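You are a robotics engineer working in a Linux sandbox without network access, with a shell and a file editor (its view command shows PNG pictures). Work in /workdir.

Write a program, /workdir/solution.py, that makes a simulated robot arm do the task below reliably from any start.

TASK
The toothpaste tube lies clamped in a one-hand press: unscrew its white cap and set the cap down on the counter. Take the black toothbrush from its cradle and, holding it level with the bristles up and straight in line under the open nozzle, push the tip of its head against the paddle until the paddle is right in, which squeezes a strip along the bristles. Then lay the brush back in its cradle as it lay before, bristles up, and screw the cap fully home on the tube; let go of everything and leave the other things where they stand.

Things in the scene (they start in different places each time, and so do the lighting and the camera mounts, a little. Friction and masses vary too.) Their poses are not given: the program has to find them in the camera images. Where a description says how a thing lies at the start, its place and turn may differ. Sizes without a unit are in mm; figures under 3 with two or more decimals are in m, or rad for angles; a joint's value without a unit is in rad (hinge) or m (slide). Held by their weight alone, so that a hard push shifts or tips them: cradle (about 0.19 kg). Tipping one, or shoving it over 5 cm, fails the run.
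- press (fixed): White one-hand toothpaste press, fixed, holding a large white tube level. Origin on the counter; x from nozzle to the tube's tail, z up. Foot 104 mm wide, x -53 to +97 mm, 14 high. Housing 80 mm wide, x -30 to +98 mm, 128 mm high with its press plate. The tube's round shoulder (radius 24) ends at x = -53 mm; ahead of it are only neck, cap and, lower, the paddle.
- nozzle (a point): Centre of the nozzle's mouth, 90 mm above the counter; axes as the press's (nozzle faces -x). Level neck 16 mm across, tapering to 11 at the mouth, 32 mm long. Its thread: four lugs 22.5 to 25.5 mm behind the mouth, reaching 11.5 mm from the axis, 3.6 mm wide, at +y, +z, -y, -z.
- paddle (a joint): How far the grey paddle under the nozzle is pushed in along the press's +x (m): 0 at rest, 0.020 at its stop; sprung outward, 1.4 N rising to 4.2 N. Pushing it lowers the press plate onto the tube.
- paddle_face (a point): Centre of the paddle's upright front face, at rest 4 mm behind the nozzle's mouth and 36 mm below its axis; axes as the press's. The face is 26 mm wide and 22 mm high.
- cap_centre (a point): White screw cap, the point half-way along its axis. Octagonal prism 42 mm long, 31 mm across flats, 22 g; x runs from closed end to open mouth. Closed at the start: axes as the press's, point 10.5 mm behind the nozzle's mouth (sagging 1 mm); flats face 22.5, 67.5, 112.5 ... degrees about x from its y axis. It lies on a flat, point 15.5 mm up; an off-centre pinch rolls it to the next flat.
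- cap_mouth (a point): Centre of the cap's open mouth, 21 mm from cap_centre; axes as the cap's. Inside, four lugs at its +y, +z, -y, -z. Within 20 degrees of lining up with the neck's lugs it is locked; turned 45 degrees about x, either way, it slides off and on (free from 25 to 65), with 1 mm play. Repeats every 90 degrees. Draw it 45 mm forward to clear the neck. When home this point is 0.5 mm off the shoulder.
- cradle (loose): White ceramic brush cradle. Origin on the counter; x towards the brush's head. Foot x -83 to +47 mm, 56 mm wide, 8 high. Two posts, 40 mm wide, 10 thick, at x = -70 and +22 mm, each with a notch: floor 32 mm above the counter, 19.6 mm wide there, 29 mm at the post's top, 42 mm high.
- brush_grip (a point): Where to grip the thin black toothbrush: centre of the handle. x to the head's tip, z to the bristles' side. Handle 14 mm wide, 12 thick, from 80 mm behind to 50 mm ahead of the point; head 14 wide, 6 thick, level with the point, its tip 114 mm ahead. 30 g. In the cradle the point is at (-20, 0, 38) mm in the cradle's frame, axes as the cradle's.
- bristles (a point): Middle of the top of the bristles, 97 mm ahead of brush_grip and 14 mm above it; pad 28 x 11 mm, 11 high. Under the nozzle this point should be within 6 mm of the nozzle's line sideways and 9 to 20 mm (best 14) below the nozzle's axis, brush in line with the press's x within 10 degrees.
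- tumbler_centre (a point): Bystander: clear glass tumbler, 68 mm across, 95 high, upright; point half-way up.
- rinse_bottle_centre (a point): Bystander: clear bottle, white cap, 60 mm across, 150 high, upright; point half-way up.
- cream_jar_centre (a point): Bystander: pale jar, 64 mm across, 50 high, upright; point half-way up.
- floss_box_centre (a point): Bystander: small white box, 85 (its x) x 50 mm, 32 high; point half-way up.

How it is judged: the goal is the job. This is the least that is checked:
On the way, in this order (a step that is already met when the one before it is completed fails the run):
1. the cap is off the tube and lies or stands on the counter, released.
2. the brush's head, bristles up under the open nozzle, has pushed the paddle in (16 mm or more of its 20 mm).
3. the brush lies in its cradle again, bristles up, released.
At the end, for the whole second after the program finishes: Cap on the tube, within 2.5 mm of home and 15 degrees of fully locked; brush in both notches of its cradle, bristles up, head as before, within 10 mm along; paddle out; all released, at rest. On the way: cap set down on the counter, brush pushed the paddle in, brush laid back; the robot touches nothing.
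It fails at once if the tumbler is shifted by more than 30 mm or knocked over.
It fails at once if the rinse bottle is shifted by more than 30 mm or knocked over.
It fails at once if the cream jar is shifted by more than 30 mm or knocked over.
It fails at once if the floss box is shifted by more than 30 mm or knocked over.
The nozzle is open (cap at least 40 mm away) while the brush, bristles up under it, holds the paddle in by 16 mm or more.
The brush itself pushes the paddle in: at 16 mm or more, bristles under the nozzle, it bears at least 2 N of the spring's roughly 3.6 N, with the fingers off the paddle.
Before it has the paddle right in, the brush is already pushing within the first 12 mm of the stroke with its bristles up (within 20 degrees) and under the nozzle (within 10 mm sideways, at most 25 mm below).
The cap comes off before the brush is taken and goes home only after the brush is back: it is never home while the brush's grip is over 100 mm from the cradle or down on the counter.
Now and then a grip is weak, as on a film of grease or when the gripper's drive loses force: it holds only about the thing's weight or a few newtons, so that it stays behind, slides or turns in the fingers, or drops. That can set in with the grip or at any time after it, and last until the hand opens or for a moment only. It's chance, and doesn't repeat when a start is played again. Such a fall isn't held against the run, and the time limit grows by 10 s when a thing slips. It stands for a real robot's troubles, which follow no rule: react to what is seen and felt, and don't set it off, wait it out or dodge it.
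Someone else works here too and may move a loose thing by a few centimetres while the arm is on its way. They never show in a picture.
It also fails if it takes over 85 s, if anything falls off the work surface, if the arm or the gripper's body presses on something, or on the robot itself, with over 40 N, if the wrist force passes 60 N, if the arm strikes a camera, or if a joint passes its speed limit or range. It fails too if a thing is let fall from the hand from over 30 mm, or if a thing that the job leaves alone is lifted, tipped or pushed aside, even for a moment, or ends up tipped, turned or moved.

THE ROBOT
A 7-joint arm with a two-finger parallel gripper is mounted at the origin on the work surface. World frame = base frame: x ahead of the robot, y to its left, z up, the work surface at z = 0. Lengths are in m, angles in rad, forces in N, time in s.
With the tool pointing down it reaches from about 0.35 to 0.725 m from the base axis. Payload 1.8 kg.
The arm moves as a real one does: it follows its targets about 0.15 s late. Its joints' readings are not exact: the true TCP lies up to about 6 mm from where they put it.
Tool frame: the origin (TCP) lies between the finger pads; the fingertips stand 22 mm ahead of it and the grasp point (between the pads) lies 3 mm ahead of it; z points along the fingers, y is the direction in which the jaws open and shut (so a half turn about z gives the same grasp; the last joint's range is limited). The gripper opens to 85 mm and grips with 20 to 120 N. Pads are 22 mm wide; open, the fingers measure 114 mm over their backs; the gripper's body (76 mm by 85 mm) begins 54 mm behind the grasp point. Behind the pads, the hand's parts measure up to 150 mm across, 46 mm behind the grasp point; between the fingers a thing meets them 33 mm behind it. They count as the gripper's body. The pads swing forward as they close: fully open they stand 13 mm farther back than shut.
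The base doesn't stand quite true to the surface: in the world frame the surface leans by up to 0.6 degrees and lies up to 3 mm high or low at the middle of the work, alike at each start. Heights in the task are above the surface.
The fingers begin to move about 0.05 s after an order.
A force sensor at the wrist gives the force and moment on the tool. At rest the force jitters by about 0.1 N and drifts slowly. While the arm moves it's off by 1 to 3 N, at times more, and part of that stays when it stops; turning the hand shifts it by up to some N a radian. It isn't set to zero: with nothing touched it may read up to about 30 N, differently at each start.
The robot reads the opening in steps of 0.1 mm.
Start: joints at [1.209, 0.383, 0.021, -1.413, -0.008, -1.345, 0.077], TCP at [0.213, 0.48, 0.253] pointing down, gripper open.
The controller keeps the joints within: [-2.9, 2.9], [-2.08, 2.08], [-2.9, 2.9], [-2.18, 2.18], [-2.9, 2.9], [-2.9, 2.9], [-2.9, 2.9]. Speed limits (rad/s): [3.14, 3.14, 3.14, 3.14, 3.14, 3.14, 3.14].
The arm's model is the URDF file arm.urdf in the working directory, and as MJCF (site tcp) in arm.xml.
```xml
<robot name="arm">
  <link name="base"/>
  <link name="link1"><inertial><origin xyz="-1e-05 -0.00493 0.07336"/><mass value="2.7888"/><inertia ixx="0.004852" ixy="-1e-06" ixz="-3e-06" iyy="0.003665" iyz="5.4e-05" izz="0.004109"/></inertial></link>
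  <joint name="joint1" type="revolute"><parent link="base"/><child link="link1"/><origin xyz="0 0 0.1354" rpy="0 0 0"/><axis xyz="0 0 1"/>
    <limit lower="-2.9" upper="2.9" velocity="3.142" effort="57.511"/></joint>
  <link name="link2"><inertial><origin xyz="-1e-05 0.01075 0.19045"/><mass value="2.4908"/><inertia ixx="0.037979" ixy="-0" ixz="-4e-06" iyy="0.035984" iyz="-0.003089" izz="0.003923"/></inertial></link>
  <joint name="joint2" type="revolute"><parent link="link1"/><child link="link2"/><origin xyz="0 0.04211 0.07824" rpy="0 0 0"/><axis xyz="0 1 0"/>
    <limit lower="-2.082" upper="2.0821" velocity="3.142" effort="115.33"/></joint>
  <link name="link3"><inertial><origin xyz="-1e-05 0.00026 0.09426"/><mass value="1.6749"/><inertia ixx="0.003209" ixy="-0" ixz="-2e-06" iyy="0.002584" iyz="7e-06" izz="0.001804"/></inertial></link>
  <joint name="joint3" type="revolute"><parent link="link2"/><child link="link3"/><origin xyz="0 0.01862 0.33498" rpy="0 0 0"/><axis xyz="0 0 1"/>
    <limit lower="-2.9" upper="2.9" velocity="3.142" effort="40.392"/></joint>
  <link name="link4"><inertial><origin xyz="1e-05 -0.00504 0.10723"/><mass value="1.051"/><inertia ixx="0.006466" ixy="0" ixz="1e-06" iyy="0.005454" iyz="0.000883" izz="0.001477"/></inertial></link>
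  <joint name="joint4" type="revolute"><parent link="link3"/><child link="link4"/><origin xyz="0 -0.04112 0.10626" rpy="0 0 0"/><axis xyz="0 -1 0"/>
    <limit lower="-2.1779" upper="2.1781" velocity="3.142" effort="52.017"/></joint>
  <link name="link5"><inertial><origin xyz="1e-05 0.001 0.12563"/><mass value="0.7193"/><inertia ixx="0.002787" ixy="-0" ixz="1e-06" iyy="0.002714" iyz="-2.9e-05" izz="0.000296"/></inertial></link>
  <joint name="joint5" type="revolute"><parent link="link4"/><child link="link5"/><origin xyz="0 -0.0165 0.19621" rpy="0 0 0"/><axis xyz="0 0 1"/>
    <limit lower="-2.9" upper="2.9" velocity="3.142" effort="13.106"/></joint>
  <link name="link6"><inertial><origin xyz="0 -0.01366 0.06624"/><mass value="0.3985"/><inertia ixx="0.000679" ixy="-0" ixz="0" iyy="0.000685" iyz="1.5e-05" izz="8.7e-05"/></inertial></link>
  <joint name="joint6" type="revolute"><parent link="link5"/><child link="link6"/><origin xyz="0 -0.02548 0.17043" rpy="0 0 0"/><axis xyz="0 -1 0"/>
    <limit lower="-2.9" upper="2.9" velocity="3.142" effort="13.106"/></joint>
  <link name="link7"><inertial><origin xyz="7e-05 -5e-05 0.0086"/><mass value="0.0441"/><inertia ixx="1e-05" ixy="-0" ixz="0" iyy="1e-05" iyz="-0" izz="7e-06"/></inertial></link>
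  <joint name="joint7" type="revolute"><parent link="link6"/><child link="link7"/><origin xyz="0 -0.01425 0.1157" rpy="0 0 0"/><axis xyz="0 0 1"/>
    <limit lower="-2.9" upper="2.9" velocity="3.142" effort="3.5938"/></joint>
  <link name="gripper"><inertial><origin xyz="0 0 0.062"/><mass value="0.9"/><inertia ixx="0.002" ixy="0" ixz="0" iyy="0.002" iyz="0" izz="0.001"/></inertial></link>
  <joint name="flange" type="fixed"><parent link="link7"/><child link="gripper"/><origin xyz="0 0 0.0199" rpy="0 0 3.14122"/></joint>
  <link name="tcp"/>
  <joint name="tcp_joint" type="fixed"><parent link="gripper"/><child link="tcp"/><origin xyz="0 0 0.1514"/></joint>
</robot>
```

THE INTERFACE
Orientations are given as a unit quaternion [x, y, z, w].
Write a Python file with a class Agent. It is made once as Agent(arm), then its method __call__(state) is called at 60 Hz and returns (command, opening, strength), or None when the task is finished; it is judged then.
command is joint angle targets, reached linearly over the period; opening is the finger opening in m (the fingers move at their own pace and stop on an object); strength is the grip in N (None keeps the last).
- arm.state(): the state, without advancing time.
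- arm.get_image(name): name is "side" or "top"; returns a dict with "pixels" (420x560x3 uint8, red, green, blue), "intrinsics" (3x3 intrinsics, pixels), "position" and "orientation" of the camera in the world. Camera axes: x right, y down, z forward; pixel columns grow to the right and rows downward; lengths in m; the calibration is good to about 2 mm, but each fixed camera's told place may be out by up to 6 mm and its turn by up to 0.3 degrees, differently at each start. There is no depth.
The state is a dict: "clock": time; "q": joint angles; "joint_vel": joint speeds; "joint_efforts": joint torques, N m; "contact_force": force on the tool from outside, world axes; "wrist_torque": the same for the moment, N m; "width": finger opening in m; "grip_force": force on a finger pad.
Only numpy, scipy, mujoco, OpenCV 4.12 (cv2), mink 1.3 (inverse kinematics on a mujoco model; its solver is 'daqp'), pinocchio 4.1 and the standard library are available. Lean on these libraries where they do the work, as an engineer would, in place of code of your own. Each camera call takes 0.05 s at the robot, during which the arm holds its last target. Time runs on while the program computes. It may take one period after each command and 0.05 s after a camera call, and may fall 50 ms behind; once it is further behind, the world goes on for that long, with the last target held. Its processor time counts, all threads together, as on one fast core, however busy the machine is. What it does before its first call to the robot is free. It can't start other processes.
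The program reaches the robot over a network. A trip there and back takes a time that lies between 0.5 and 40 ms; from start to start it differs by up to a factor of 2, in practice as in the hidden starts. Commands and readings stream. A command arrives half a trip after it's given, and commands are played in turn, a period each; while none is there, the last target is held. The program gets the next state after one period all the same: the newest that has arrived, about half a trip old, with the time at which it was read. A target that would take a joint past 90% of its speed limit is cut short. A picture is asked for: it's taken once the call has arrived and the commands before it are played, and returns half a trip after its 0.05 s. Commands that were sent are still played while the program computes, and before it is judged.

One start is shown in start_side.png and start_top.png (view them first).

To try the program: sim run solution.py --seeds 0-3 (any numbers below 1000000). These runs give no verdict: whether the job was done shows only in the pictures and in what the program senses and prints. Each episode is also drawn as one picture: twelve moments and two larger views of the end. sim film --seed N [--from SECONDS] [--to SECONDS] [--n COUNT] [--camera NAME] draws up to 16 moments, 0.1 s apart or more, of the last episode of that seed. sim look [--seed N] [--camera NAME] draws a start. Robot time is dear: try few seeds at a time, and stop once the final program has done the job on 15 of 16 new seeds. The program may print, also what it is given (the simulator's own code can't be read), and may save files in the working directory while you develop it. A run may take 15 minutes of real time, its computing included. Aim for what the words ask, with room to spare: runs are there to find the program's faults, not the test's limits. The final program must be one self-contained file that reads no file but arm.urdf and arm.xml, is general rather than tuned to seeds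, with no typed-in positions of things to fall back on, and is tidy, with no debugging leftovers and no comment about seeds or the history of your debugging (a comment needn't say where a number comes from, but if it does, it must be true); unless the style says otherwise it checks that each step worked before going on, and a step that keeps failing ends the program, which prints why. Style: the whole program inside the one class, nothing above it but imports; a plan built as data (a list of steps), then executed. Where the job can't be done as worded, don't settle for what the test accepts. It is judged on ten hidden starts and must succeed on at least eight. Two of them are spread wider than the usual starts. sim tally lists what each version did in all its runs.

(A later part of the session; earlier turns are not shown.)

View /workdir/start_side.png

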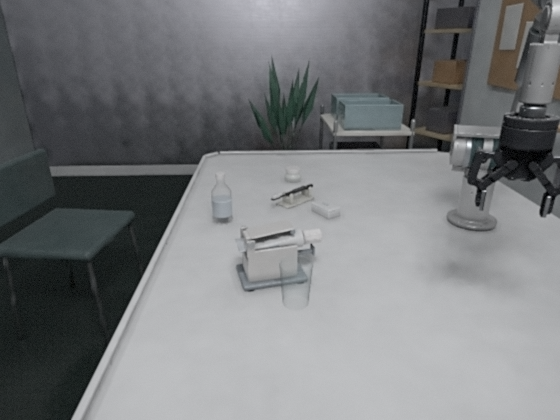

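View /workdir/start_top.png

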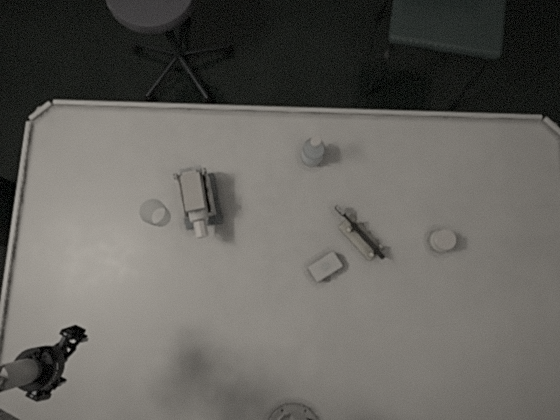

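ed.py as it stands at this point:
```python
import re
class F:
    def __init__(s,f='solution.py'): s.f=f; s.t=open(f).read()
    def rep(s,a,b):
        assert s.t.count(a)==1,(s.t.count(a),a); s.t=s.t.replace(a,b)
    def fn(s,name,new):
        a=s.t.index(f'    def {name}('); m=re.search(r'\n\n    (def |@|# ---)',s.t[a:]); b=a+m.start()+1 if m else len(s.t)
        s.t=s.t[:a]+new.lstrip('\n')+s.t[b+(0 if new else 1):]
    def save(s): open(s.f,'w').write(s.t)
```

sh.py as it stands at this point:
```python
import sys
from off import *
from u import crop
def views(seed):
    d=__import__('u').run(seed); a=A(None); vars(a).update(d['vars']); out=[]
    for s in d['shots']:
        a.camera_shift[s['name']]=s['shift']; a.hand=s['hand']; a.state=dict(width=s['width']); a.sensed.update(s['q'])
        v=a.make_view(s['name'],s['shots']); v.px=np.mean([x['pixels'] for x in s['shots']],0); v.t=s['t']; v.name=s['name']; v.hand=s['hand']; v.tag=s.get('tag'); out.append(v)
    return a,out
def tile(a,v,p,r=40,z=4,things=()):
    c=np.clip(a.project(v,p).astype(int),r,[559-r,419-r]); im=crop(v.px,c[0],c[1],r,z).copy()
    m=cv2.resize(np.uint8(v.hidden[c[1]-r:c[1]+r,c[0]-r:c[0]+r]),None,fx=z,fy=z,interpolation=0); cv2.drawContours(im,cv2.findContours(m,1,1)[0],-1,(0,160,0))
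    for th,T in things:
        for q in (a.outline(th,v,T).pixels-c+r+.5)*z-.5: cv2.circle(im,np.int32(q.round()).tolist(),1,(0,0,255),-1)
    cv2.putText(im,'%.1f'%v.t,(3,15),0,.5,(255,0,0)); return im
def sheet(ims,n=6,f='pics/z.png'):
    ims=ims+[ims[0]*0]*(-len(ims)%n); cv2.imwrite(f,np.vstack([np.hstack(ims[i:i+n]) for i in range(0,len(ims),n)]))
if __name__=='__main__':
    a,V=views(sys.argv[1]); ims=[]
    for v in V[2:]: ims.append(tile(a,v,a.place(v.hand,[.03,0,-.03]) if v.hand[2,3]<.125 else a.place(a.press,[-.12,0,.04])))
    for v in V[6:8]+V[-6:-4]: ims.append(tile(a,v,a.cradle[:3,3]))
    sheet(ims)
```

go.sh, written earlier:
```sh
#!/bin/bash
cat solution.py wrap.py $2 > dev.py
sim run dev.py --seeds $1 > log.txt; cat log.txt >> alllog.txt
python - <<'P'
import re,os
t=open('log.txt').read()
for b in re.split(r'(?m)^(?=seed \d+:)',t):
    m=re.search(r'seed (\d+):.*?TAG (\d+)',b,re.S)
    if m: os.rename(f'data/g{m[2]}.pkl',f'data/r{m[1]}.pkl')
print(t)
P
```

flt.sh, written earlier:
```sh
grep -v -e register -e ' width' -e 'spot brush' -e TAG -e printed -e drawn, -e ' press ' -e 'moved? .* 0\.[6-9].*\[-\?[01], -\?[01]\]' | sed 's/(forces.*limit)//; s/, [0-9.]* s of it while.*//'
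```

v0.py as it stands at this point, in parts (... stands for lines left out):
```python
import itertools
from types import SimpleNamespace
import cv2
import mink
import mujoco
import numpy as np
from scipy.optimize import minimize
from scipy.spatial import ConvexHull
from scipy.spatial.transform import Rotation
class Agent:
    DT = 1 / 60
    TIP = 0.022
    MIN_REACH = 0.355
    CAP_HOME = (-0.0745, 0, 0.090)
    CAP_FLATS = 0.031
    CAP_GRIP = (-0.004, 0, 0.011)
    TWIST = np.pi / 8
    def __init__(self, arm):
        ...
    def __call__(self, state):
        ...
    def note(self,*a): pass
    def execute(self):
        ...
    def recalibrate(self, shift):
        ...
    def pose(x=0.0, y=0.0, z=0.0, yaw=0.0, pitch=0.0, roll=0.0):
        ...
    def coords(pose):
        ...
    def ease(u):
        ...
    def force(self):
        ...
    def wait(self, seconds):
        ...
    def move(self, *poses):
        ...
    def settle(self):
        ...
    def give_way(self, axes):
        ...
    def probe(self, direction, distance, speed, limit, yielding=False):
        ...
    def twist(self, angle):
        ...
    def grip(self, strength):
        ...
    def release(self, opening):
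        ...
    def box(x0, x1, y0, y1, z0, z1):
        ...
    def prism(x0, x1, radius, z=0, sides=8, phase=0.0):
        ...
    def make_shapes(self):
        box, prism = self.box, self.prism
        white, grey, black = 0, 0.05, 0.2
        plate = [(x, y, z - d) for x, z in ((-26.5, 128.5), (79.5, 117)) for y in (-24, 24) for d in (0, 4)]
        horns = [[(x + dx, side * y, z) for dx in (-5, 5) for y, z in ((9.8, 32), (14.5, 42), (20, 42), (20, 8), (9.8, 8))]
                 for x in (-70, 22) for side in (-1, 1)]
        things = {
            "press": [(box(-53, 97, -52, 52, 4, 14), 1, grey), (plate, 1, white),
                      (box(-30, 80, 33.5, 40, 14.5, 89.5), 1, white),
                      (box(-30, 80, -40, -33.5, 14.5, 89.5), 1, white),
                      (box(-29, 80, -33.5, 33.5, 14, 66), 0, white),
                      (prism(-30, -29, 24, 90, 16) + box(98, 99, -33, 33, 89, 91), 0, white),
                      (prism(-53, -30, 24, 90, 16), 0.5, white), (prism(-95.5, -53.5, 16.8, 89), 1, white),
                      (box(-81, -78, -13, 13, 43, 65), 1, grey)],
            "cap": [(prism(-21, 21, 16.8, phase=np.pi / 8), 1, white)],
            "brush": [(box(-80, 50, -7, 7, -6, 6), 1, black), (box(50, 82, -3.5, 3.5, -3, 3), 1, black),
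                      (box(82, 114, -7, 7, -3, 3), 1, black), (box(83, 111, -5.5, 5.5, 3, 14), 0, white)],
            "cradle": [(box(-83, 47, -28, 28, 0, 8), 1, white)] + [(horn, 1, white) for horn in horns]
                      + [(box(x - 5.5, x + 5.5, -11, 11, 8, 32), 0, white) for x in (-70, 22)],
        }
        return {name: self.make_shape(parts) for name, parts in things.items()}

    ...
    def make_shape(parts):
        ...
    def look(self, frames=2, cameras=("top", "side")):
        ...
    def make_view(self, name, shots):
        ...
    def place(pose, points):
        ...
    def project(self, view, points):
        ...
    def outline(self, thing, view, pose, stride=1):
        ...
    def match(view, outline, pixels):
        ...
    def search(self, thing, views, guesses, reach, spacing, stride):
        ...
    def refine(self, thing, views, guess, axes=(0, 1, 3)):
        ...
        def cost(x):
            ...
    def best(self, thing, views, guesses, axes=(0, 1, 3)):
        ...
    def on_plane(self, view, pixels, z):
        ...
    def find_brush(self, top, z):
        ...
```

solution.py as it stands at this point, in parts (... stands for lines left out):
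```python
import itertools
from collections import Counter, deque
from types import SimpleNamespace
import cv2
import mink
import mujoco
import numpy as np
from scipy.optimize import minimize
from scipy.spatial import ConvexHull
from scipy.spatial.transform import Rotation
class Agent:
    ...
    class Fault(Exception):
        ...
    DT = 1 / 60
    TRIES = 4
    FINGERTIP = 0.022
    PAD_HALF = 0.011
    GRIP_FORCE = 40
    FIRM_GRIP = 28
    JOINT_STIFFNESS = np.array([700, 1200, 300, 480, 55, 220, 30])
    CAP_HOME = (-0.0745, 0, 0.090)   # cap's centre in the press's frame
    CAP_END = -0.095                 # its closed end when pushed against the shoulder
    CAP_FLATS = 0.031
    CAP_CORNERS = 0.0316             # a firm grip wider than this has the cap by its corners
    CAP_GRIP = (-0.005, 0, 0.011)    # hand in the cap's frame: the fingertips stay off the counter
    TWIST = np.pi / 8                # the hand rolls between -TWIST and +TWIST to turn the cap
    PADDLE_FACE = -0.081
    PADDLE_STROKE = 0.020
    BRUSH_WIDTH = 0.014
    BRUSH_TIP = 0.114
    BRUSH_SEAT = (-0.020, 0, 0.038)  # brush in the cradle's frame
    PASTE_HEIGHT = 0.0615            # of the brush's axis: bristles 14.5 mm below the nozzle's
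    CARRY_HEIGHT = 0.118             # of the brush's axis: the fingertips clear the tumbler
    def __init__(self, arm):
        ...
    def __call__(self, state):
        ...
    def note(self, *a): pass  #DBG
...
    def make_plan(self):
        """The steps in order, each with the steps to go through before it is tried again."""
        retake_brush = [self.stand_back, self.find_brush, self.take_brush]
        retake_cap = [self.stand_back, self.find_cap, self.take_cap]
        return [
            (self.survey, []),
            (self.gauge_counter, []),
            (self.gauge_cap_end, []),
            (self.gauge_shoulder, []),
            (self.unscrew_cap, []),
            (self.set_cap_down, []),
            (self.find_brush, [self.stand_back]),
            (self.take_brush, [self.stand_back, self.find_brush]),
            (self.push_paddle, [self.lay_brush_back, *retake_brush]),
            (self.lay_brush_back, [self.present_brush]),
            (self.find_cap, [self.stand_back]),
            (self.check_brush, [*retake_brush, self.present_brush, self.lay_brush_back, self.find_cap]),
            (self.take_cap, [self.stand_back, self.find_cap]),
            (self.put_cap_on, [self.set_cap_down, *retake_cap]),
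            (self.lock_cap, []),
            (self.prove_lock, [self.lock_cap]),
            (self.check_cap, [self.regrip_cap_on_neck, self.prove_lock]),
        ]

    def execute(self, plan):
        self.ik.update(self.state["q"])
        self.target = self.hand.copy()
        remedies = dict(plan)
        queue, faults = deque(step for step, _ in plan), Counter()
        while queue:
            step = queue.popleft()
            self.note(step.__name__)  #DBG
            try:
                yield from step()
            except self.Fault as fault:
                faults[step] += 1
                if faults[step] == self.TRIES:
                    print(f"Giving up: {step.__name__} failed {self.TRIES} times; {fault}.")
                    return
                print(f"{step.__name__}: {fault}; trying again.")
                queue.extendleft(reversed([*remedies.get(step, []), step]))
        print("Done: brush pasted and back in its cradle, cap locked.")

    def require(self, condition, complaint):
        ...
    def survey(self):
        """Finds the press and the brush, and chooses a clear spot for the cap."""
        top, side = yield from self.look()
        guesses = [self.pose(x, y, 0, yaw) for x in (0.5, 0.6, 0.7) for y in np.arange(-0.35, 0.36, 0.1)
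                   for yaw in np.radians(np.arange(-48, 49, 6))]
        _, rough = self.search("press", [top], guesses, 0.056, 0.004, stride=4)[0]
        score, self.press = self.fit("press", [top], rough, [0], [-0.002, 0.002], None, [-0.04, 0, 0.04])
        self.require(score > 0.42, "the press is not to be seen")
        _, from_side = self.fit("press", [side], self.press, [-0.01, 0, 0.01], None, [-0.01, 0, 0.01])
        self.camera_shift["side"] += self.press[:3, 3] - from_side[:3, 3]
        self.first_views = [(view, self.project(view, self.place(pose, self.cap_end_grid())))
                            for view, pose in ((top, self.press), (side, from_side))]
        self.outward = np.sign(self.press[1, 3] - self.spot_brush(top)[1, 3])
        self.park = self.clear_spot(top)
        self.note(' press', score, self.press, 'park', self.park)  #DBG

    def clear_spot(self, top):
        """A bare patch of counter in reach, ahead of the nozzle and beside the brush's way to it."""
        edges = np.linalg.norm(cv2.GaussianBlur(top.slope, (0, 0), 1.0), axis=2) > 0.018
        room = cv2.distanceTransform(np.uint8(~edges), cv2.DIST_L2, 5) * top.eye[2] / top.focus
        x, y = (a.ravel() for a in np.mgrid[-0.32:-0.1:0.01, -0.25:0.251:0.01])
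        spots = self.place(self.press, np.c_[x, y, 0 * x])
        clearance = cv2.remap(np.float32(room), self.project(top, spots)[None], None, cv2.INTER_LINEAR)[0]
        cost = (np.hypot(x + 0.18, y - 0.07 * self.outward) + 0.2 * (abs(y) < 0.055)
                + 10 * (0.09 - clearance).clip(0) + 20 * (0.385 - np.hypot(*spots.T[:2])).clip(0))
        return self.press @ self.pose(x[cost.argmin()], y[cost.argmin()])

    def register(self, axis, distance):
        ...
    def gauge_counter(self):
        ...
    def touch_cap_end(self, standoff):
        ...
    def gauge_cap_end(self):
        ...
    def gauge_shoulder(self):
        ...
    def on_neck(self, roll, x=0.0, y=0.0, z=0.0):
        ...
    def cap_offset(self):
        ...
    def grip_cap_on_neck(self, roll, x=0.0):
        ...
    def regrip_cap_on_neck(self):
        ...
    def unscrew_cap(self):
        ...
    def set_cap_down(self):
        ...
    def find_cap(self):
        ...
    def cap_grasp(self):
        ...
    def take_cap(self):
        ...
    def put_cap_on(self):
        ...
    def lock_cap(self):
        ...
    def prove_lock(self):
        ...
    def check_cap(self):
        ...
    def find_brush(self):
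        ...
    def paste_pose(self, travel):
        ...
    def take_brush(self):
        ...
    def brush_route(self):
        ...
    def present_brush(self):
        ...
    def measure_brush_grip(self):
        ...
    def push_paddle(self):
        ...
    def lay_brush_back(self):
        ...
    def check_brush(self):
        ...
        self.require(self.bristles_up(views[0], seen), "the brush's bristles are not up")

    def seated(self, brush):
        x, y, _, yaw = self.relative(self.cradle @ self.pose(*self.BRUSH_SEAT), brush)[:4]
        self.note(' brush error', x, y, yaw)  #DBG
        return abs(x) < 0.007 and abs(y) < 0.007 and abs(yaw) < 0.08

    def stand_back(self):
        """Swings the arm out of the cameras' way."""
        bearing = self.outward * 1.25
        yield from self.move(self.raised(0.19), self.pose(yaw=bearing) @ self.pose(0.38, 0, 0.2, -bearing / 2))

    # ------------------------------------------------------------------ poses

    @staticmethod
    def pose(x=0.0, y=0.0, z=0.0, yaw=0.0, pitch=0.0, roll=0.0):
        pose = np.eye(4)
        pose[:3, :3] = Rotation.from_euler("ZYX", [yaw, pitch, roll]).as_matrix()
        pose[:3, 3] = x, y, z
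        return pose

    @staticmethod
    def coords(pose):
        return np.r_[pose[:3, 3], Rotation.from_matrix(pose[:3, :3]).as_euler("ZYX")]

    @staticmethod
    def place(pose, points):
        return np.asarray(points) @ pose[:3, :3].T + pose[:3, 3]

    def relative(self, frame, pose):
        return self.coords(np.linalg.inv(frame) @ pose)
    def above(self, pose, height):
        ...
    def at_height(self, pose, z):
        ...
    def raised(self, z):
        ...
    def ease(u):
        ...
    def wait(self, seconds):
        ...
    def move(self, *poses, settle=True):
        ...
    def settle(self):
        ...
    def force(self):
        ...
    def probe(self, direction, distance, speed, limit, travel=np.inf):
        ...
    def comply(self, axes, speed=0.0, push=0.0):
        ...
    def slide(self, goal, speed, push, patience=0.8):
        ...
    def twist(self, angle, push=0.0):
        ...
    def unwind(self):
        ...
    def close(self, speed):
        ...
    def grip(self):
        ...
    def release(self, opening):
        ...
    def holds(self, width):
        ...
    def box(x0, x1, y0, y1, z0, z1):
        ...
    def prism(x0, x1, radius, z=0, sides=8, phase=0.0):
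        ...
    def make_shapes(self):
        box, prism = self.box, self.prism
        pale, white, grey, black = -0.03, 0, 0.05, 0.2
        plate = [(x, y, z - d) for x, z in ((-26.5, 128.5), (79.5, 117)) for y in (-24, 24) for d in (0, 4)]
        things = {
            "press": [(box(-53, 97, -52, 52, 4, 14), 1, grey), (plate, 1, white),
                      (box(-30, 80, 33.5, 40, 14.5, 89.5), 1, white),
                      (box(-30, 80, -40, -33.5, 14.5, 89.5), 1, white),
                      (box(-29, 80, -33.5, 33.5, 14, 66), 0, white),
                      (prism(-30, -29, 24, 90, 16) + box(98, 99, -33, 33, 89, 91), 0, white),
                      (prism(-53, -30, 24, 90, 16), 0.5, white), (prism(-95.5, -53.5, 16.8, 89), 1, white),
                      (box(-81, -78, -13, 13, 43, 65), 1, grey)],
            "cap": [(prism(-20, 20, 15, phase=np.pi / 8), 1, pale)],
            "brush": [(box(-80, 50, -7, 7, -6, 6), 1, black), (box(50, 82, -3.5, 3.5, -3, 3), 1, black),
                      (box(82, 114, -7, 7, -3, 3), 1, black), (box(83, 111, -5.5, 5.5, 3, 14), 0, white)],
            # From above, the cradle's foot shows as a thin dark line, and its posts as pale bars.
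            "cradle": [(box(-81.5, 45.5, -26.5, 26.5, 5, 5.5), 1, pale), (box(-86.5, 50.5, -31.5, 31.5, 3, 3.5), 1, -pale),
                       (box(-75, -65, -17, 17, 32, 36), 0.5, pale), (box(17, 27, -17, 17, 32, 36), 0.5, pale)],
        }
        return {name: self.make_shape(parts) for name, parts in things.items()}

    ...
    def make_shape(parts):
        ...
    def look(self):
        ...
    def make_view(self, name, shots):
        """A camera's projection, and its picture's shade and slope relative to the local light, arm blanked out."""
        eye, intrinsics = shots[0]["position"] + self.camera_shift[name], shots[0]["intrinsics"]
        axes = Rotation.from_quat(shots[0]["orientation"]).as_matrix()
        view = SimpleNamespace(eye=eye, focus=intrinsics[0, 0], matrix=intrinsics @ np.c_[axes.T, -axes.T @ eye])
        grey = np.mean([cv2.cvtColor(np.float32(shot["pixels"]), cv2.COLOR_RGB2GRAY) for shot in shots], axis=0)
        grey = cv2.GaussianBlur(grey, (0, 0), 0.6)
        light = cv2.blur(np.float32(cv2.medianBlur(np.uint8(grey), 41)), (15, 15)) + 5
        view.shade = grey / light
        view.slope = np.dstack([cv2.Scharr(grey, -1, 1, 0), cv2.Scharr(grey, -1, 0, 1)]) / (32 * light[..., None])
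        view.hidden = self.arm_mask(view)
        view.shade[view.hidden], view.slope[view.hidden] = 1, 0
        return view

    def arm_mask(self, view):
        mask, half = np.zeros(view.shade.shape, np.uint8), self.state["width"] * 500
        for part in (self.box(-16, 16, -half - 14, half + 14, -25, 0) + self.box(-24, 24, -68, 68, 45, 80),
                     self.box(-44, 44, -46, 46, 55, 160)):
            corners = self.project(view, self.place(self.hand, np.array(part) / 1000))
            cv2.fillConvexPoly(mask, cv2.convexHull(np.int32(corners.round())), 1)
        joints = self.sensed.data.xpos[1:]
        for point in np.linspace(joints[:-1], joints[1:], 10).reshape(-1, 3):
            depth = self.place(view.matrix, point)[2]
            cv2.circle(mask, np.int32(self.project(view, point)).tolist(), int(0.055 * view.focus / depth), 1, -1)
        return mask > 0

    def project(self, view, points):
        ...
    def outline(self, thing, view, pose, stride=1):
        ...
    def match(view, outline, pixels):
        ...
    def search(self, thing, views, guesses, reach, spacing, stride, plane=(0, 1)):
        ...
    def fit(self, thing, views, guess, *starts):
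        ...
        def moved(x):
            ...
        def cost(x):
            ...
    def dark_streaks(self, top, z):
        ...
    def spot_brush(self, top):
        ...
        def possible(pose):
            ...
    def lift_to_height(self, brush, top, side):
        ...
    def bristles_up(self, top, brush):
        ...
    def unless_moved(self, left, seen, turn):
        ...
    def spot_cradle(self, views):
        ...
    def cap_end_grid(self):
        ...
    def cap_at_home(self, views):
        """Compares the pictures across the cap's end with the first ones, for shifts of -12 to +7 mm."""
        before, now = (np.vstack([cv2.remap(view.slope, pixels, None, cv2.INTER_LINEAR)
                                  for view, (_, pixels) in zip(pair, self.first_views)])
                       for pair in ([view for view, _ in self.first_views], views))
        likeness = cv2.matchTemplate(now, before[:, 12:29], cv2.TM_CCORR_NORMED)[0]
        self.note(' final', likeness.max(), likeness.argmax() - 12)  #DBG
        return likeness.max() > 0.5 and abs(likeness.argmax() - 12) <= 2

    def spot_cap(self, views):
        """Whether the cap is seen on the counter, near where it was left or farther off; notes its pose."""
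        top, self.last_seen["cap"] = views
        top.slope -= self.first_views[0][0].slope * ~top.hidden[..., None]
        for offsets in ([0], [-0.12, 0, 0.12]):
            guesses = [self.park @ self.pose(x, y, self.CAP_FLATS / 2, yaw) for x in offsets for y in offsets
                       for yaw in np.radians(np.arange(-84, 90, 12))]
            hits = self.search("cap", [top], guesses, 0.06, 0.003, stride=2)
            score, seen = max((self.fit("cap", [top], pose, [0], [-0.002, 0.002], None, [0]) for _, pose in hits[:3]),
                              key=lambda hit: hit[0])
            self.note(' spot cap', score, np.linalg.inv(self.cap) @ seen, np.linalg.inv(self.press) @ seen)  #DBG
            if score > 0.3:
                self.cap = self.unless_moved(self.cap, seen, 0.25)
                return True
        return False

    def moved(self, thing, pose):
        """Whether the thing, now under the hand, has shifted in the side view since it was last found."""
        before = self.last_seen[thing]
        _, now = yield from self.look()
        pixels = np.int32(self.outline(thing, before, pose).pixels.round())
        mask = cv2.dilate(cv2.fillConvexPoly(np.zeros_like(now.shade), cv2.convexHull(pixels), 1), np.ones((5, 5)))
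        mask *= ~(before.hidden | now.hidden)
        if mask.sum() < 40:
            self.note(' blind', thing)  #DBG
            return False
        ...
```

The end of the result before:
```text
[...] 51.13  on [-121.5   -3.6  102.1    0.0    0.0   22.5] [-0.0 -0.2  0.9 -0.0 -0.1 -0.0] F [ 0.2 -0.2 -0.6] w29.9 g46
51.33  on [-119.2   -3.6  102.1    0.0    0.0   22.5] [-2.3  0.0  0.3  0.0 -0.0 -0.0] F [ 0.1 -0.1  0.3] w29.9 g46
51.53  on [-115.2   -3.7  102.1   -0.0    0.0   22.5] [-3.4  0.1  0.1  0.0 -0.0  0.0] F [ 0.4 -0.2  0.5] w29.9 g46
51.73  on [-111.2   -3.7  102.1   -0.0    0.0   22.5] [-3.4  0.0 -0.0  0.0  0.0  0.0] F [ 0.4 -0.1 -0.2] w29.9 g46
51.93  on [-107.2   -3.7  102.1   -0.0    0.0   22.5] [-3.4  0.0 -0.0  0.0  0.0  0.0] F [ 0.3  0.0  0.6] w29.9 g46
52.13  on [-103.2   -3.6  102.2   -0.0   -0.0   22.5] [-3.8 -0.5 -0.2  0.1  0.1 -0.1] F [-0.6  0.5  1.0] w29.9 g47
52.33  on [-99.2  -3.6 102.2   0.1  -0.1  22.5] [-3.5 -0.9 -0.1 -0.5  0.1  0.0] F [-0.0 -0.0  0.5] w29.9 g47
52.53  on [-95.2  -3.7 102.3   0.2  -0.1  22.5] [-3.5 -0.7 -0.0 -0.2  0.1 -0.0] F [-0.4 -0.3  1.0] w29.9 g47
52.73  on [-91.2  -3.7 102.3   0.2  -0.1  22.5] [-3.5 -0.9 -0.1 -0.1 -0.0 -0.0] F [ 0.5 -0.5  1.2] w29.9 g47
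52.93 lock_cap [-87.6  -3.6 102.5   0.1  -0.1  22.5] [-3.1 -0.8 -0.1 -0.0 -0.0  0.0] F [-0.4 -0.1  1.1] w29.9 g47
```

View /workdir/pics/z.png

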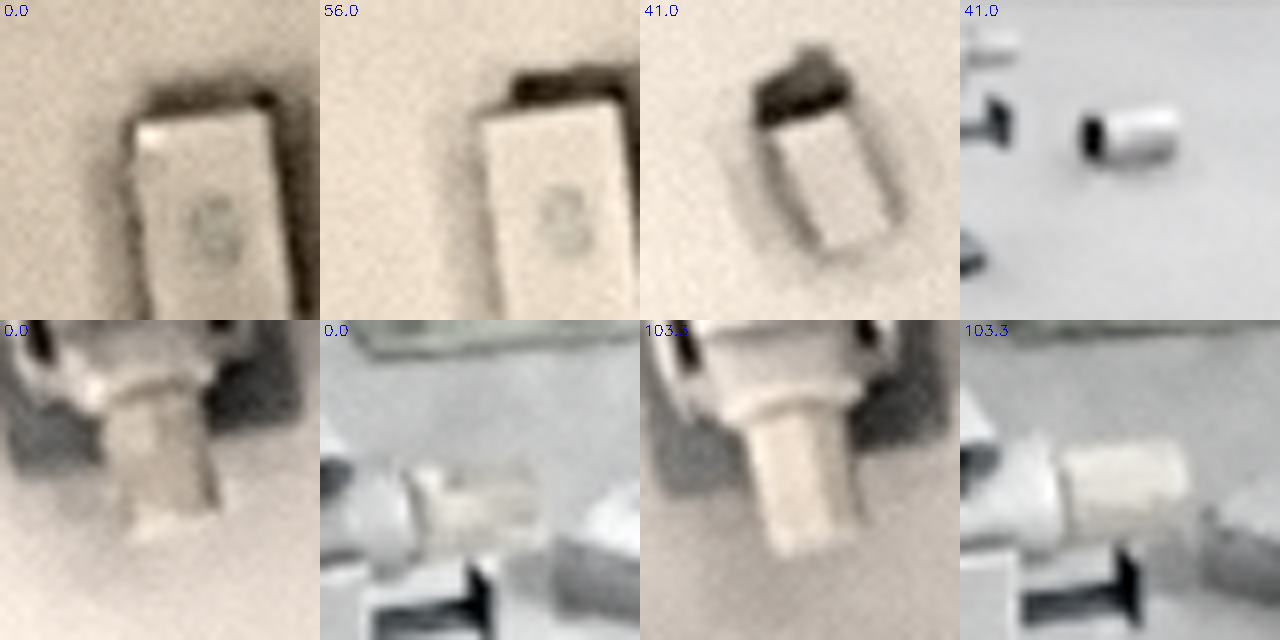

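```bash
cd /workdir; python - <<'E'
from ed import F
f=F()
f.fn('spot_cap','''
    def spot_cap(self, views):
        """Whether the cap is seen on the counter, near its spot or farther off; notes its pose."""
        self.last_seen["cap"] = views[1]
        # Only edges on what was bare counter at the start count.
        top, side = (SimpleNamespace(eye=view.eye, matrix=view.matrix, slope=view.slope * self.bare(first)[..., None])
                     for view, first in zip(views, self.first_views))
        for offsets, enough in (([0], 0.6), ([-0.12, 0, 0.12], 0.42)):
            guesses = [self.park @ self.pose(x, y, self.CAP_FLATS / 2, yaw) for x in offsets for y in offsets
                       for yaw in np.radians(np.arange(-84, 90, 12))]
            hits = []
            for _, rough in self.search("cap top", [top], guesses, 0.06, 0.003, stride=2)[:4 * len(offsets)]:
                score, pose = self.fit("cap top", [top], rough, [0], [-0.002, 0.002], None, [0])
                hits.append((score + self.search("cap", [side], [pose], 0.008, 0.002, stride=1)[0][0], score, pose))
            score, _, seen = max(hits, key=lambda hit: hit[0] + hit[1])
            self.note(' spot cap', score, np.linalg.inv(self.cap) @ seen, np.linalg.inv(self.press) @ seen)  #DBG
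            if score > enough:
                self.cap = self.unless_moved(self.cap, seen, 0.25)
                return True
        return False
''')
f.rep('''            "cap": [(prism(-20''','''            "cap": [(prism(-21, 21, 16.8, phase=np.pi / 8), 1, white)],
            # From above, the lying cap shows paler than the shade around it, and a little smaller than it is.
            "cap top": [(prism(-20''')
f.rep('''self.first_views = [(view, self.project(view, self.place(pose, self.cap_end_grid())))
                            for view, pose in ((top, self.press), (side, from_side))]''','''self.first_views = top, side
        self.cap_end_pixels = [self.project(view, self.place(pose, self.cap_end_grid()))
                               for view, pose in ((top, self.press), (side, from_side))]''')
f.rep('''for view, (_, pixels) in zip(pair, self.first_views)])
                       for pair in ([view for view, _ in self.first_views], views))''','''for view, pixels in zip(pair, self.cap_end_pixels)])
                       for pair in (self.first_views, views))''')
f.rep('''        edges = np.linalg.norm(cv2.GaussianBlur(top.slope, (0, 0), 1.0), axis=2) > 0.018
        room = cv2.distanceTransform(np.uint8(~edges), cv2.DIST_L2, 5)''','''        room = cv2.distanceTransform(np.uint8(self.bare(top) & ~top.hidden), cv2.DIST_L2, 5)''')
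f.rep('''    def arm_mask(''','''    @staticmethod
    def bare(view):
        return np.linalg.norm(cv2.GaussianBlur(view.slope, (0, 0), 1.0), axis=2) < 0.018

    def arm_mask(''')
f.fn('stand_back','''
    def stand_back(self):
        """Returns to the start pose: out of the cameras' way, and casting the shadows of the first pictures."""
        yield from self.move(self.raised(0.19), self.start, settle=False)
        yield from self.wait(0.1)
''')
f.rep("        self.target = self.hand.copy()\n","        self.start, self.target = self.hand, self.hand.copy()\n")
f.save()
E
cat > c5.py <<'E'
from sh import *
import copy
for s in(1,3,4,5,6,7,8,9,10,11,12,13,14,15,28,35,38,44,45):
    a,V=views(s); a.first_views=V[:2]; a.cap=a.above(a.park,.0155); print('\n',s,end=' ')
    a.note=lambda t,sc,e,*x: print('%.2f'%sc,fmt(a,a.coords(e)[[0,1,3]]*[1e3,1e3,57]),end=' ')
    vs=[v for v in V if v.tag=='find_cap'][:2]; a.spot_cap(vs); print('| erased:',end=' ')
    for v in vs:
        c=np.int32(a.project(v,a.cap[:3,3])); v.slope[c[1]-24:c[1]+24,c[0]-26:c[0]+26]=0
    t=time.process_time(); a.spot_cap(vs); print('t%.2f'%(time.process_time()-t),end='')
E
OMP_NUM_THREADS=1 python c5.py
python - <<'E'
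from ed import F
f=F()
f.rep('''        eye, intrinsics = shots[0]["position"] + self.camera_shift[name], shots[0]["intrinsics"]
        axes = Rotation.from_quat(shots[0]["orientation"]).as_matrix()
''','''        turn, intrinsics = Rotation.from_euler("z", self.CAMERA_TURN), shots[0]["intrinsics"]
        eye = turn.as_matrix() @ shots[0]["position"] + self.camera_shift[name]
        axes = (turn * Rotation.from_quat(shots[0]["orientation"])).as_matrix()
''')
f.rep("220, 30])\n","220, 30])  # N m / rad, roughly\n    CAMERA_TURN = -0.011             # hand-eye calibration: the turn about the base from cameras to joint readings\n")
f.save()
E
```

```text

 1 1.07 [0.34, 2.86, 0.32] | erased: 0.05 [-33.76, -75.08, -78.38] 0.20 [119.87, -34.35, 20.37] t0.33
 3 1.04 [0.77, -0.13, 6.41] | erased: 0.05 [-52.27, 29.49, -15.66] 0.15 [209.02, 40.61, -12.15] t0.33
 4 1.05 [0.31, -1.9, 3.6] | erased: 0.27 [72.73, -32.82, 31.02] 0.43 [-134.39, -182.76, -83.49] t0.34
 5 0.87 [2.89, -2.71, -0.5] | erased: 0.10 [69.5, 19.41, -36.65] 0.23 [124.86, 42.51, 0.64] t0.36
 6 0.87 [-1.14, -1.02, 0.37] | erased: 0.07 [-40.99, -71.46, -78.75] 0.30 [126.38, -49.32, -10.19] t0.31
 7 0.94 [3.74, -1.0, 4.59] | erased: 0.08 [62.14, 45.06, 8.06] 0.19 [156.57, 119.5, 85.73] t0.34
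 8 1.08 [0.37, 0.13, 3.67] | erased: 0.21 [-28.84, 66.98, -11.77] 0.48 [-97.12, -203.03, 60.3] t0.35
 9 1.01 [-0.45, 4.08, -0.81] | erased: 0.07 [-59.23, -55.23, -5.59] 0.17 [181.59, -141.08, 55.81] t0.34
 10 0.86 [0.65, 0.73, -1.04] | erased: 0.17 [88.65, -20.49, 43.55] 0.34 [-145.49, -178.28, -1.13] t0.37
 11 1.03 [-1.7, -2.35, 2.58] | erased: 0.16 [56.24, -58.71, 73.58] 0.32 [125.35, -41.88, 1.28] t0.33
 12 1.10 [4.49, -3.23, -0.8] | erased: 0.11 [84.53, 10.85, -37.11] 0.18 [103.26, 69.51, -73.03] t0.33
 13 0.89 [2.01, 1.51, 1.19] | erased: 0.10 [91.66, 8.06, -13.93] 0.21 [122.83, 44.88, 0.97] t0.33
 14 1.09 [0.46, -5.21, -1.27] | erased: 0.08 [-78.42, -15.55, 52.45] 0.21 [163.75, 182.58, 1.32] t0.33
 15 1.05 [-1.47, -0.79, 0.2] | erased: 0.12 [-46.51, -70.49, -74.78] 0.20 [173.58, -92.61, -2.16] t0.32
 28 1.01 [-4.04, -2.84, -0.5] | erased: 0.18 [84.21, 8.13, -34.85] 0.25 [129.09, -26.2, -8.95] t0.32
 35 0.84 [-3.04, -1.04, 0.03] | erased: 0.07 [65.77, -52.45, -82.66] 0.29 [136.76, -75.41, -63.73] t0.34
 38 0.99 [1.6, -0.31, -3.48] | erased: 0.11 [-78.86, 22.67, 21.13] 0.21 [104.09, 31.37, -47.64] t0.34
 44 0.99 [0.43, -0.33, 0.87] | erased: 0.12 [6.97, -83.98, 36.63] 0.30 [-207.96, -7.22, 58.85] t0.34
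 45 0.98 [-2.03, 0.13, -0.01] | erased: 0.11 [67.64, -45.14, -83.43] 0.39 [-189.39, -140.39, -31.78] t0.33
```

```bash
cd /workdir; sed -i 's/0.12\], 0.42))/0.12], 0.5))/' solution.py; cat > inj.sh <<'E'
#!/bin/bash
# seeds tag delay duration gap
cat > inj.py <<P

class Agent(Agent):
    _t0=None
    def __call__(s,st):
        r=super().__call__(st)
        if s._t0 is None and $2: s._t0=st['clock']; s._w=st['width']
        if r and s._t0 is not None and 0<st['clock']-s._t0-$3<$4: return r[0],s._w+$5,r[2]
        return r
P
./go.sh $1 inj.py | bash flt.sh
E
chmod +x inj.sh
./inj.sh 35,45 "s._step=='push_paddle'" 1.0 .4 .003
./inj.sh 16,17 "s._step=='lay_brush_back'" 0.7 .4 .003
./inj.sh 18 "s._step=='put_cap_on'" 1.2 .4 .003
./inj.sh 19 "s._step=='unscrew_cap' and s.cap_offset()[0]<-.02" 0 .9 .004
./inj.sh 20 "s._step=='unscrew_cap' and s.coords(s.hand)[5]>.38" 0 2.5 .004
```

```text
seed 35: ran (70.9 s
  peaks : {'wrist_N': 11.94, 'joint_speed': 0.69}
    15.2  gripped 0.0301 43.4254 [-0.18, -0.23, -0.65]
    18.9  drawn [-52.37, -4.28, 1.08] 42.8049 0.0301
    22.0  deeper 0.0004 [-0.75, -0.09] 42.8049
    23.4  head 0.9091
    23.4  brush [619.7, 84.9, 38.0, 37.4, 0.0, 0.0] True
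    27.6  gripped 0.0130 43.4057 [-0.17, 0.11, 1.21]
    push_paddle: the brush is no longer in the hand; trying again.
    33.3  height [492.9, -29.6, 7.5, 45.5, -1.0, -0.0]
    33.3  head 0.9338
    33.3  brush [493.1, -29.6, 6.0, 45.3, 0.0, 0.0] True
    39.6  gripped 0.0127 44.0196 [0.01, 0.31, -0.27]
    42.7  in hand 0.2944 [-1.4, -0.0, 3.5, -0.0, -1.6, 0.0] 44.0105
    45.8  pushed [19.42, -2.09, 0.63, 0.51, 14.66, -3.67] [-8.42, -0.13, 1.38] 44.0105
    48.0  in hand 0.2805 [-0.4, 0.0, 0.2, 0.0, -0.1, 0.0] 44.0105
    48.0  spot cradle 0.3535 0.3641 [-1.2, 0.6, 0.0, -0.5, 0.0, 0.0]
    52.4  laid 0.0023 44.0105
    53.9  spot cap 0.8817 [-2.8, 0.9, -0.0, -1.8, 0.0, 0.0] [-192.8, -69.1, 15.5, -1.8, 0.0, 0.0]
    56.3  brush error 0.0021 0.0007 0.0093
    56.3  brush error 0.0021 0.0007 0.0093
    56.3  head 0.8970
    58.5  gripped 0.0301 43.2711
    62.2  on [-11.7, -0.62, 0.09] 0.0301 42.9775
    63.8  home [0.33, -0.85, 0.35] [-6.18, 2.74, 2.67]
    65.6  turned [-0.26, 1.0, 0.95] 0.0301 42.3053
    66.1  locked [-0.25, 1.09, 0.93] [-3.26, -1.08, -0.93] 0.0301 -22.4472
    69.6  final 0.9506 -1
    Done: brush pasted and back in its cradle, cap locked.
seed 45: ran (66.8 s
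  peaks : {'wrist_N': 13.05, 'joint_speed': 0.58}
    14.2  gripped 0.0302 43.4186 [-0.07, -0.33, -0.87]
    17.9  drawn [-52.24, -2.73, -2.96] 43.0029 0.0302
    20.9  deeper 0.0002 [-0.47, -1.5] 43.0029
    22.3  head 0.9261
    22.3  brush [509.8, -303.8, 40.6, 8.3, 0.0, 0.0] True
    26.3  gripped 0.0129 43.7017 [0.12, -0.06, 1.14]
    push_paddle: the brush is no longer in the hand; trying again.
    31.3  height [386.3, -173.8, 7.1, 2.8, -1.0, 0.0]
    31.3  head 0.7891
    31.3  brush [386.4, -173.5, 8.6, 2.6, 0.0, 0.0] True
    37.5  gripped 0.0126 42.9453 [0.08, -0.07, -0.36]
    40.3  in hand 0.2788 [0.9, -0.0, -1.5, 0.0, 0.4, -0.0] 42.9421
    43.2  pushed [19.12, 0.32, -0.99, -0.93, 8.25, 1.47] [-9.33, -0.1, 2.1] 2.7419
    45.0  in hand 0.2864 [-2.7, 0.0, -1.5, 0.0, -0.1, -0.0] 2.7419
    45.0  spot cradle 0.4435 0.4460 [-0.5, 0.3, 0.0, 0.1, 0.0, 0.0]
    49.4  laid -0.0019 2.7419
    50.9  spot cap 0.9787 [-0.7, 2.5, -0.0, 0.9, 0.0, 0.0] [-190.7, 72.5, 15.5, 0.9, 0.0, 0.0]
    53.0  brush error 0.0002 -0.0021 0.0002
    53.0  brush error 0.0002 -0.0021 0.0002
    53.0  head 0.8645
    55.2  gripped 0.0301 43.1722
    58.9  on [-11.71, -0.4, -1.16] 0.0301 42.8078
    60.2  home [-0.65, -0.59, -1.03] [-6.48, -0.88, 3.75]
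    62.0  turned [-0.5, 0.61, 0.69] 0.0301 42.6205
    62.4  locked [-0.47, 0.49, 0.77] [-3.45, -0.24, 0.19] 0.0301 -22.3572
    65.5  final 0.8063 1
    Done: brush pasted and back in its cradle, cap locked.
2 run

seed 16: stopped at 44.71 s: the force at the wrist passed 60 N (44.71 s
  peaks : {'wrist_N': 60.13, 'joint_speed': 0.52}
    15.2  gripped 0.0301 45.1156 [-0.07, -0.84, -0.75]
    18.9  drawn [-52.02, -0.33, -1.64] 44.5969 0.0301
    22.2  deeper -0.0004 [0.97, -0.98] 44.5969
    23.7  head 0.7277
    23.7  brush [586.8, 70.1, 39.1, 32.0, 0.0, 0.0] True
    27.3  gripped 0.0130 43.4761 [-0.44, 0.12, 2.11]
    29.8  in hand 0.3347 [-2.3, 0.0, -0.5, -0.0, -0.5, 0.0] 43.1956
    32.7  pushed [18.88, -0.03, -0.82, 1.19, 8.07, 1.7] [-9.41, 0.24, 1.57] 43.1658
    34.7  in hand 0.3388 [0.0, -0.0, -0.2, -0.0, 0.2, -0.0] 43.1473
    34.7  spot cradle 0.3240 0.3345 [-0.5, -0.7, 0.0, -1.3, 0.0, 0.0]
    37.8  spot cap 0.9458 [3.7, -1.3, -0.0, -2.2, 0.0, 0.0] [-176.3, -71.3, 15.5, -2.2, 0.0, 0.0]
    check_brush: the brush fell on its way back; trying again.
    41.7  height [484.0, -69.1, 5.6, 5.3, 1.0, 0.0]
    41.7  head 0.7607
    41.7  brush [483.7, -69.0, 7.1, 5.4, 0.0, 0.0] True
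seed 17: stopped at 85.00 s: out of time (85.0 s
  peaks : {'wrist_N': 12.15, 'joint_speed': 0.56}
    15.3  gripped 0.0300 45.7133 [-0.11, -0.14, -0.93]
    19.1  drawn [-52.19, 1.97, -1.95] 44.8098 0.0300
    22.2  deeper 0.0002 [0.27, -0.53] 44.8098
    23.6  head 0.8694
    23.6  brush [597.8, -199.7, 41.5, 10.0, 0.0, 0.0] True
    27.8  WEAK at grip
    29.0  gripped 0.0129 43.7412 [0.07, 0.12, 1.37]
    32.1  in hand 0.2814 [3.2, -0.0, -1.4, 0.0, 0.5, -0.0] 43.4186
    35.2  pushed [21.17, 1.54, -1.03, -4.98, 10.29, 3.7] [-8.54, -0.17, 1.72] 43.4077
    37.0  in hand 0.2836 [-0.0, 0.0, 0.0, 0.0, -0.2, -0.0] 43.3357
    37.0  spot cradle 0.3796 0.3817 [-0.2, 0.5, 0.0, -0.3, 0.0, 0.0]
    40.5  spot cap 0.7321 [1.1, 3.5, -0.0, -2.2, 0.0, 0.0] [-178.9, 73.5, 15.5, -2.2, 0.0, 0.0]
    check_brush: the brush fell on its way back; trying again.
    44.5  height [400.6, 176.8, 11.0, 9.7, 1.0, 0.0]
    44.5  head 0.4527
    44.5  brush [400.5, 177.0, 9.5, 9.5, 0.0, 0.0] False
    50.2  gripped 0.0107 43.4473 [0.49, -0.01, -0.37]
    52.7  in hand 0.2633 [1.8, 0.0, 0.8, 0.0, 0.2, 0.0] 43.4094
    52.7  spot cradle 0.3769 0.3794 [-0.0, 0.4, 0.0, -0.5, 0.0, 0.0]
    57.0  laid 0.0005 43.3955
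    58.5  spot cap 0.7478 [1.0, 3.3, -0.0, -1.8, 0.0, 0.0] [-179.0, 73.3, 15.5, -1.8, 0.0, 0.0]
    60.7  brush error 0.0007 0.0003 -0.0155
    60.7  brush error 0.0007 0.0003 -0.0155
    60.7  head 0.5537
    check_brush: the brush's bristles are not up; trying again.
    62.8  head 0.5476
    62.8  brush [598.2, -199.3, 41.5, 9.2, 0.0, 0.0] False
    67.1  gripped 0.0109 44.0694 [-0.14, 0.17, 1.63]
    70.2  in hand 0.2673 [2.7, -0.0, -1.0, -0.0, 0.8, 0.0] 43.7348
    70.2  spot cradle 0.3745 0.3793 [-0.6, 0.3, 0.0, 0.2, 0.0, 0.0]
    74.5  laid 0.0008 43.7209
    76.0  spot cap 0.7330 [1.0, 3.3, -0.0, -1.3, 0.0, 0.0] [-179.0, 73.3, 15.5, -1.3, 0.0, 0.0]
    78.2  brush error 0.0001 -0.0001 -0.0208
    78.2  brush error 0.0001 -0.0001 -0.0208
    78.2  head 0.5358
    check_brush: the brush's bristles are not up; trying again.
    80.3  head 0.5445
    80.3  brush [598.4, -199.3, 41.5, 7.9, 0.0, 0.0] False
    84.6  gripped 0.0109 44.0774 [0.27, 0.29, 1.96]
2 run

seed 18: ran (77.78 s
  peaks : {'wrist_N': 16.43, 'joint_speed': 0.59}
    14.7  WEAK at grip
    16.0  gripped 0.0301 44.4001 [0.09, -0.82, -0.27]
    19.6  drawn [-52.03, -0.42, -1.2] 44.0727 0.0301
    22.5  deeper 0.0003 [0.55, -0.25] 44.0727
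    23.9  head 0.8747
    23.9  brush [489.9, 124.5, 39.1, 5.7, 0.0, 0.0] True
    27.7  WEAK at grip
    28.9  WEAK at grip
    30.1  gripped 0.0130 43.3738 [0.36, 0.03, 1.64]
    32.6  in hand 0.3292 [-3.7, -0.0, 7.8, -0.0, 0.2, -0.0] 43.0673
    35.4  pushed [17.03, 0.52, -0.61, -1.18, 8.36, 1.91] [-8.74, -0.69, 1.4] 42.9999
    37.4  in hand 0.3332 [0.2, -0.0, -0.1, -0.0, 0.1, 0.0] 42.9386
    37.4  spot cradle 0.3816 0.4012 [-1.1, 0.8, 0.0, 0.6, 0.0, 0.0]
    41.4  laid -0.0004 42.9386
    42.9  spot cap 1.0971 [1.4, -0.1, -0.0, 3.0, 0.0, 0.0] [-178.6, -70.1, 15.5, 3.0, 0.0, 0.0]
    44.8  brush error 0.0011 -0.0022 -0.0056
    44.8  brush error 0.0011 -0.0022 -0.0056
    44.8  head 0.8732
    47.2  gripped 0.0301 43.0991
    50.8  on [-29.75, 0.55, -1.22] 0.0309 0.0000
    54.3  on [-29.69, 0.47, 0.46] 0.0309 0.0000
    put_cap_on: the cap slipped or does not go onto the neck; trying again.
    58.1  deeper 0.0067 [0.55, -0.25] 0.0000
    61.5  spot cap 1.1140 [2.1, -3.3, -0.0, 0.2, 0.0, 0.0] [-177.9, -73.3, 15.5, 0.2, 0.0, 0.0]
    66.0  gripped 0.0301 43.0411
    69.6  on [-11.8, 0.02, -0.35] 0.0301 42.4825
    70.9  home [-0.33, -0.01, -0.58] [-6.89, 1.35, 4.65]
    72.7  turned [-0.07, -1.47, 0.21] 0.0301 42.4369
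    73.2  locked [-0.1, -1.53, 0.28] [-2.76, 0.37, 1.14] 0.0301 -22.4476
    76.5  final 0.8791 1
    Done: brush pasted and back in its cradle, cap locked.
1 run

seed 19: stopped at 42.72 s: the force at the wrist passed 60 N (42.72 s
  peaks : {'wrist_N': 60.93, 'joint_speed': 0.84}
    14.8  gripped 0.0301 44.7351 [-0.1, 0.09, -0.95]
    18.6  drawn [-52.33, -1.84, -1.51] 0.0000 0.0095
    21.2  spot cap 0.3601 [62.7, 68.8, 0.0, -3.5, 0.0, 0.0] [-117.3, -1.2, 15.5, -3.5, 0.0, 0.0]
    21.2  spot cap 0.6166 [88.5, 114.2, 0.0, 38.7, 0.0, 0.0] [-91.5, 44.2, 15.5, 38.7, 0.0, 0.0]
    22.1  spot cap 0.3756 [65.3, 72.0, 0.0, -6.0, 0.0, 0.0] [-114.7, 2.0, 15.5, -6.0, 0.0, 0.0]
    22.1  spot cap 0.6126 [88.7, 114.4, 0.0, 38.1, 0.0, 0.0] [-91.3, 44.4, 15.5, 38.1, 0.0, 0.0]
    22.7  head 0.8750
    22.7  brush [519.2, 294.8, 39.3, 3.0, 0.0, 0.0] True
    26.4  WEAK at grip
    27.6  gripped 0.0130 43.3941 [0.23, -0.05, 1.53]
    30.3  in hand 0.3153 [-0.7, -0.0, 2.5, 0.0, -0.1, -0.0] 43.1772
    33.2  pushed [19.42, 0.6, -0.79, -3.69, 7.44, 2.09] [-8.63, -0.49, 1.74] 43.1682
    35.1  in hand 0.3084 [-0.9, -0.0, 0.4, -0.0, 0.1, 0.0] 43.0618
    35.1  spot cradle 0.3358 0.3360 [0.2, -0.4, 0.0, -0.1, 0.0, 0.0]
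    39.2  laid 0.0003 43.0618
    40.7  spot cap 0.3681 [-43.3, -26.9, 0.0, 34.1, 0.0, 0.0] [-108.7, -3.5, 15.5, 72.2, 0.0, 0.0]
    40.7  spot cap 0.6222 [-0.4, 0.2, 0.0, 0.4, 0.0, 0.0] [-91.7, 44.3, 15.5, 38.5, 0.0, 0.0]
1 run

seed 20: ran (73.2 s
  peaks : {'wrist_N': 12.02, 'joint_speed': 0.68}
    14.7  gripped 0.0311 39.7882 [0.04, -0.3, -0.8]
    18.5  drawn [-52.12, -3.62, 3.42] 0.0000 0.0350
    21.1  spot cap 0.1552 [68.7, 30.7, 0.0, -12.3, 0.0, 0.0] [-111.3, -39.3, 15.5, -12.3, 0.0, 0.0]
    21.1  spot cap 0.2535 [94.9, 180.4, 0.0, -32.2, 0.0, 0.0] [-85.1, 110.4, 15.5, -32.2, 0.0, 0.0]
    unscrew_cap: the cap stayed on the neck; trying again.
    29.4  gripped 0.0315 39.5115 [0.02, -0.03, -0.9]
    33.2  drawn [-52.23, -0.44, 0.31] 39.5073 0.0314
    36.2  deeper 0.0000 [1.46, 0.4] 39.5073
    37.6  head 0.8377
    37.6  brush [612.6, 107.2, 38.8, 44.6, 0.0, 0.0] True
    41.6  WEAK at grip
    42.8  gripped 0.0130 43.4563 [-0.06, 0.27, 1.26]
    45.7  in hand 0.3256 [-2.5, 0.0, 1.6, 0.0, -0.1, -0.0] 43.2009
    48.7  pushed [18.74, -2.49, -0.05, 6.36, 10.12, 0.79] [-8.94, 0.73, 1.55] 43.0609
    50.8  in hand 0.3108 [-0.3, -0.0, -0.1, 0.0, -0.1, 0.0] 43.0073
    50.8  spot cradle 0.3489 0.3996 [-2.2, -0.5, 0.0, -0.1, 0.0, 0.0]
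    55.1  laid -0.0002 43.0073
    56.6  spot cap 0.9641 [-0.3, -8.1, 0.0, 4.5, 0.0, 0.0] [-180.3, -78.1, 15.5, 4.5, 0.0, 0.0]
    58.7  brush error -0.0002 -0.0010 0.0182
    58.7  brush error -0.0002 -0.0010 0.0182
    58.7  head 0.8338
    61.2  gripped 0.0301 43.2300
    65.2  on [-11.86, 1.34, 0.34] 0.0301 42.8349
    66.4  home [-1.62, 0.35, 0.08] [-6.08, 1.02, 0.75]
    68.2  turned [-1.72, 0.03, -0.07] 0.0301 42.7332
    68.6  locked [-1.73, -0.0, -0.1] [-4.47, -0.0, -0.88] 0.0301 -22.4560
    71.9  final 0.9786 -1
    Done: brush pasted and back in its cradle, cap locked.
1 run
```

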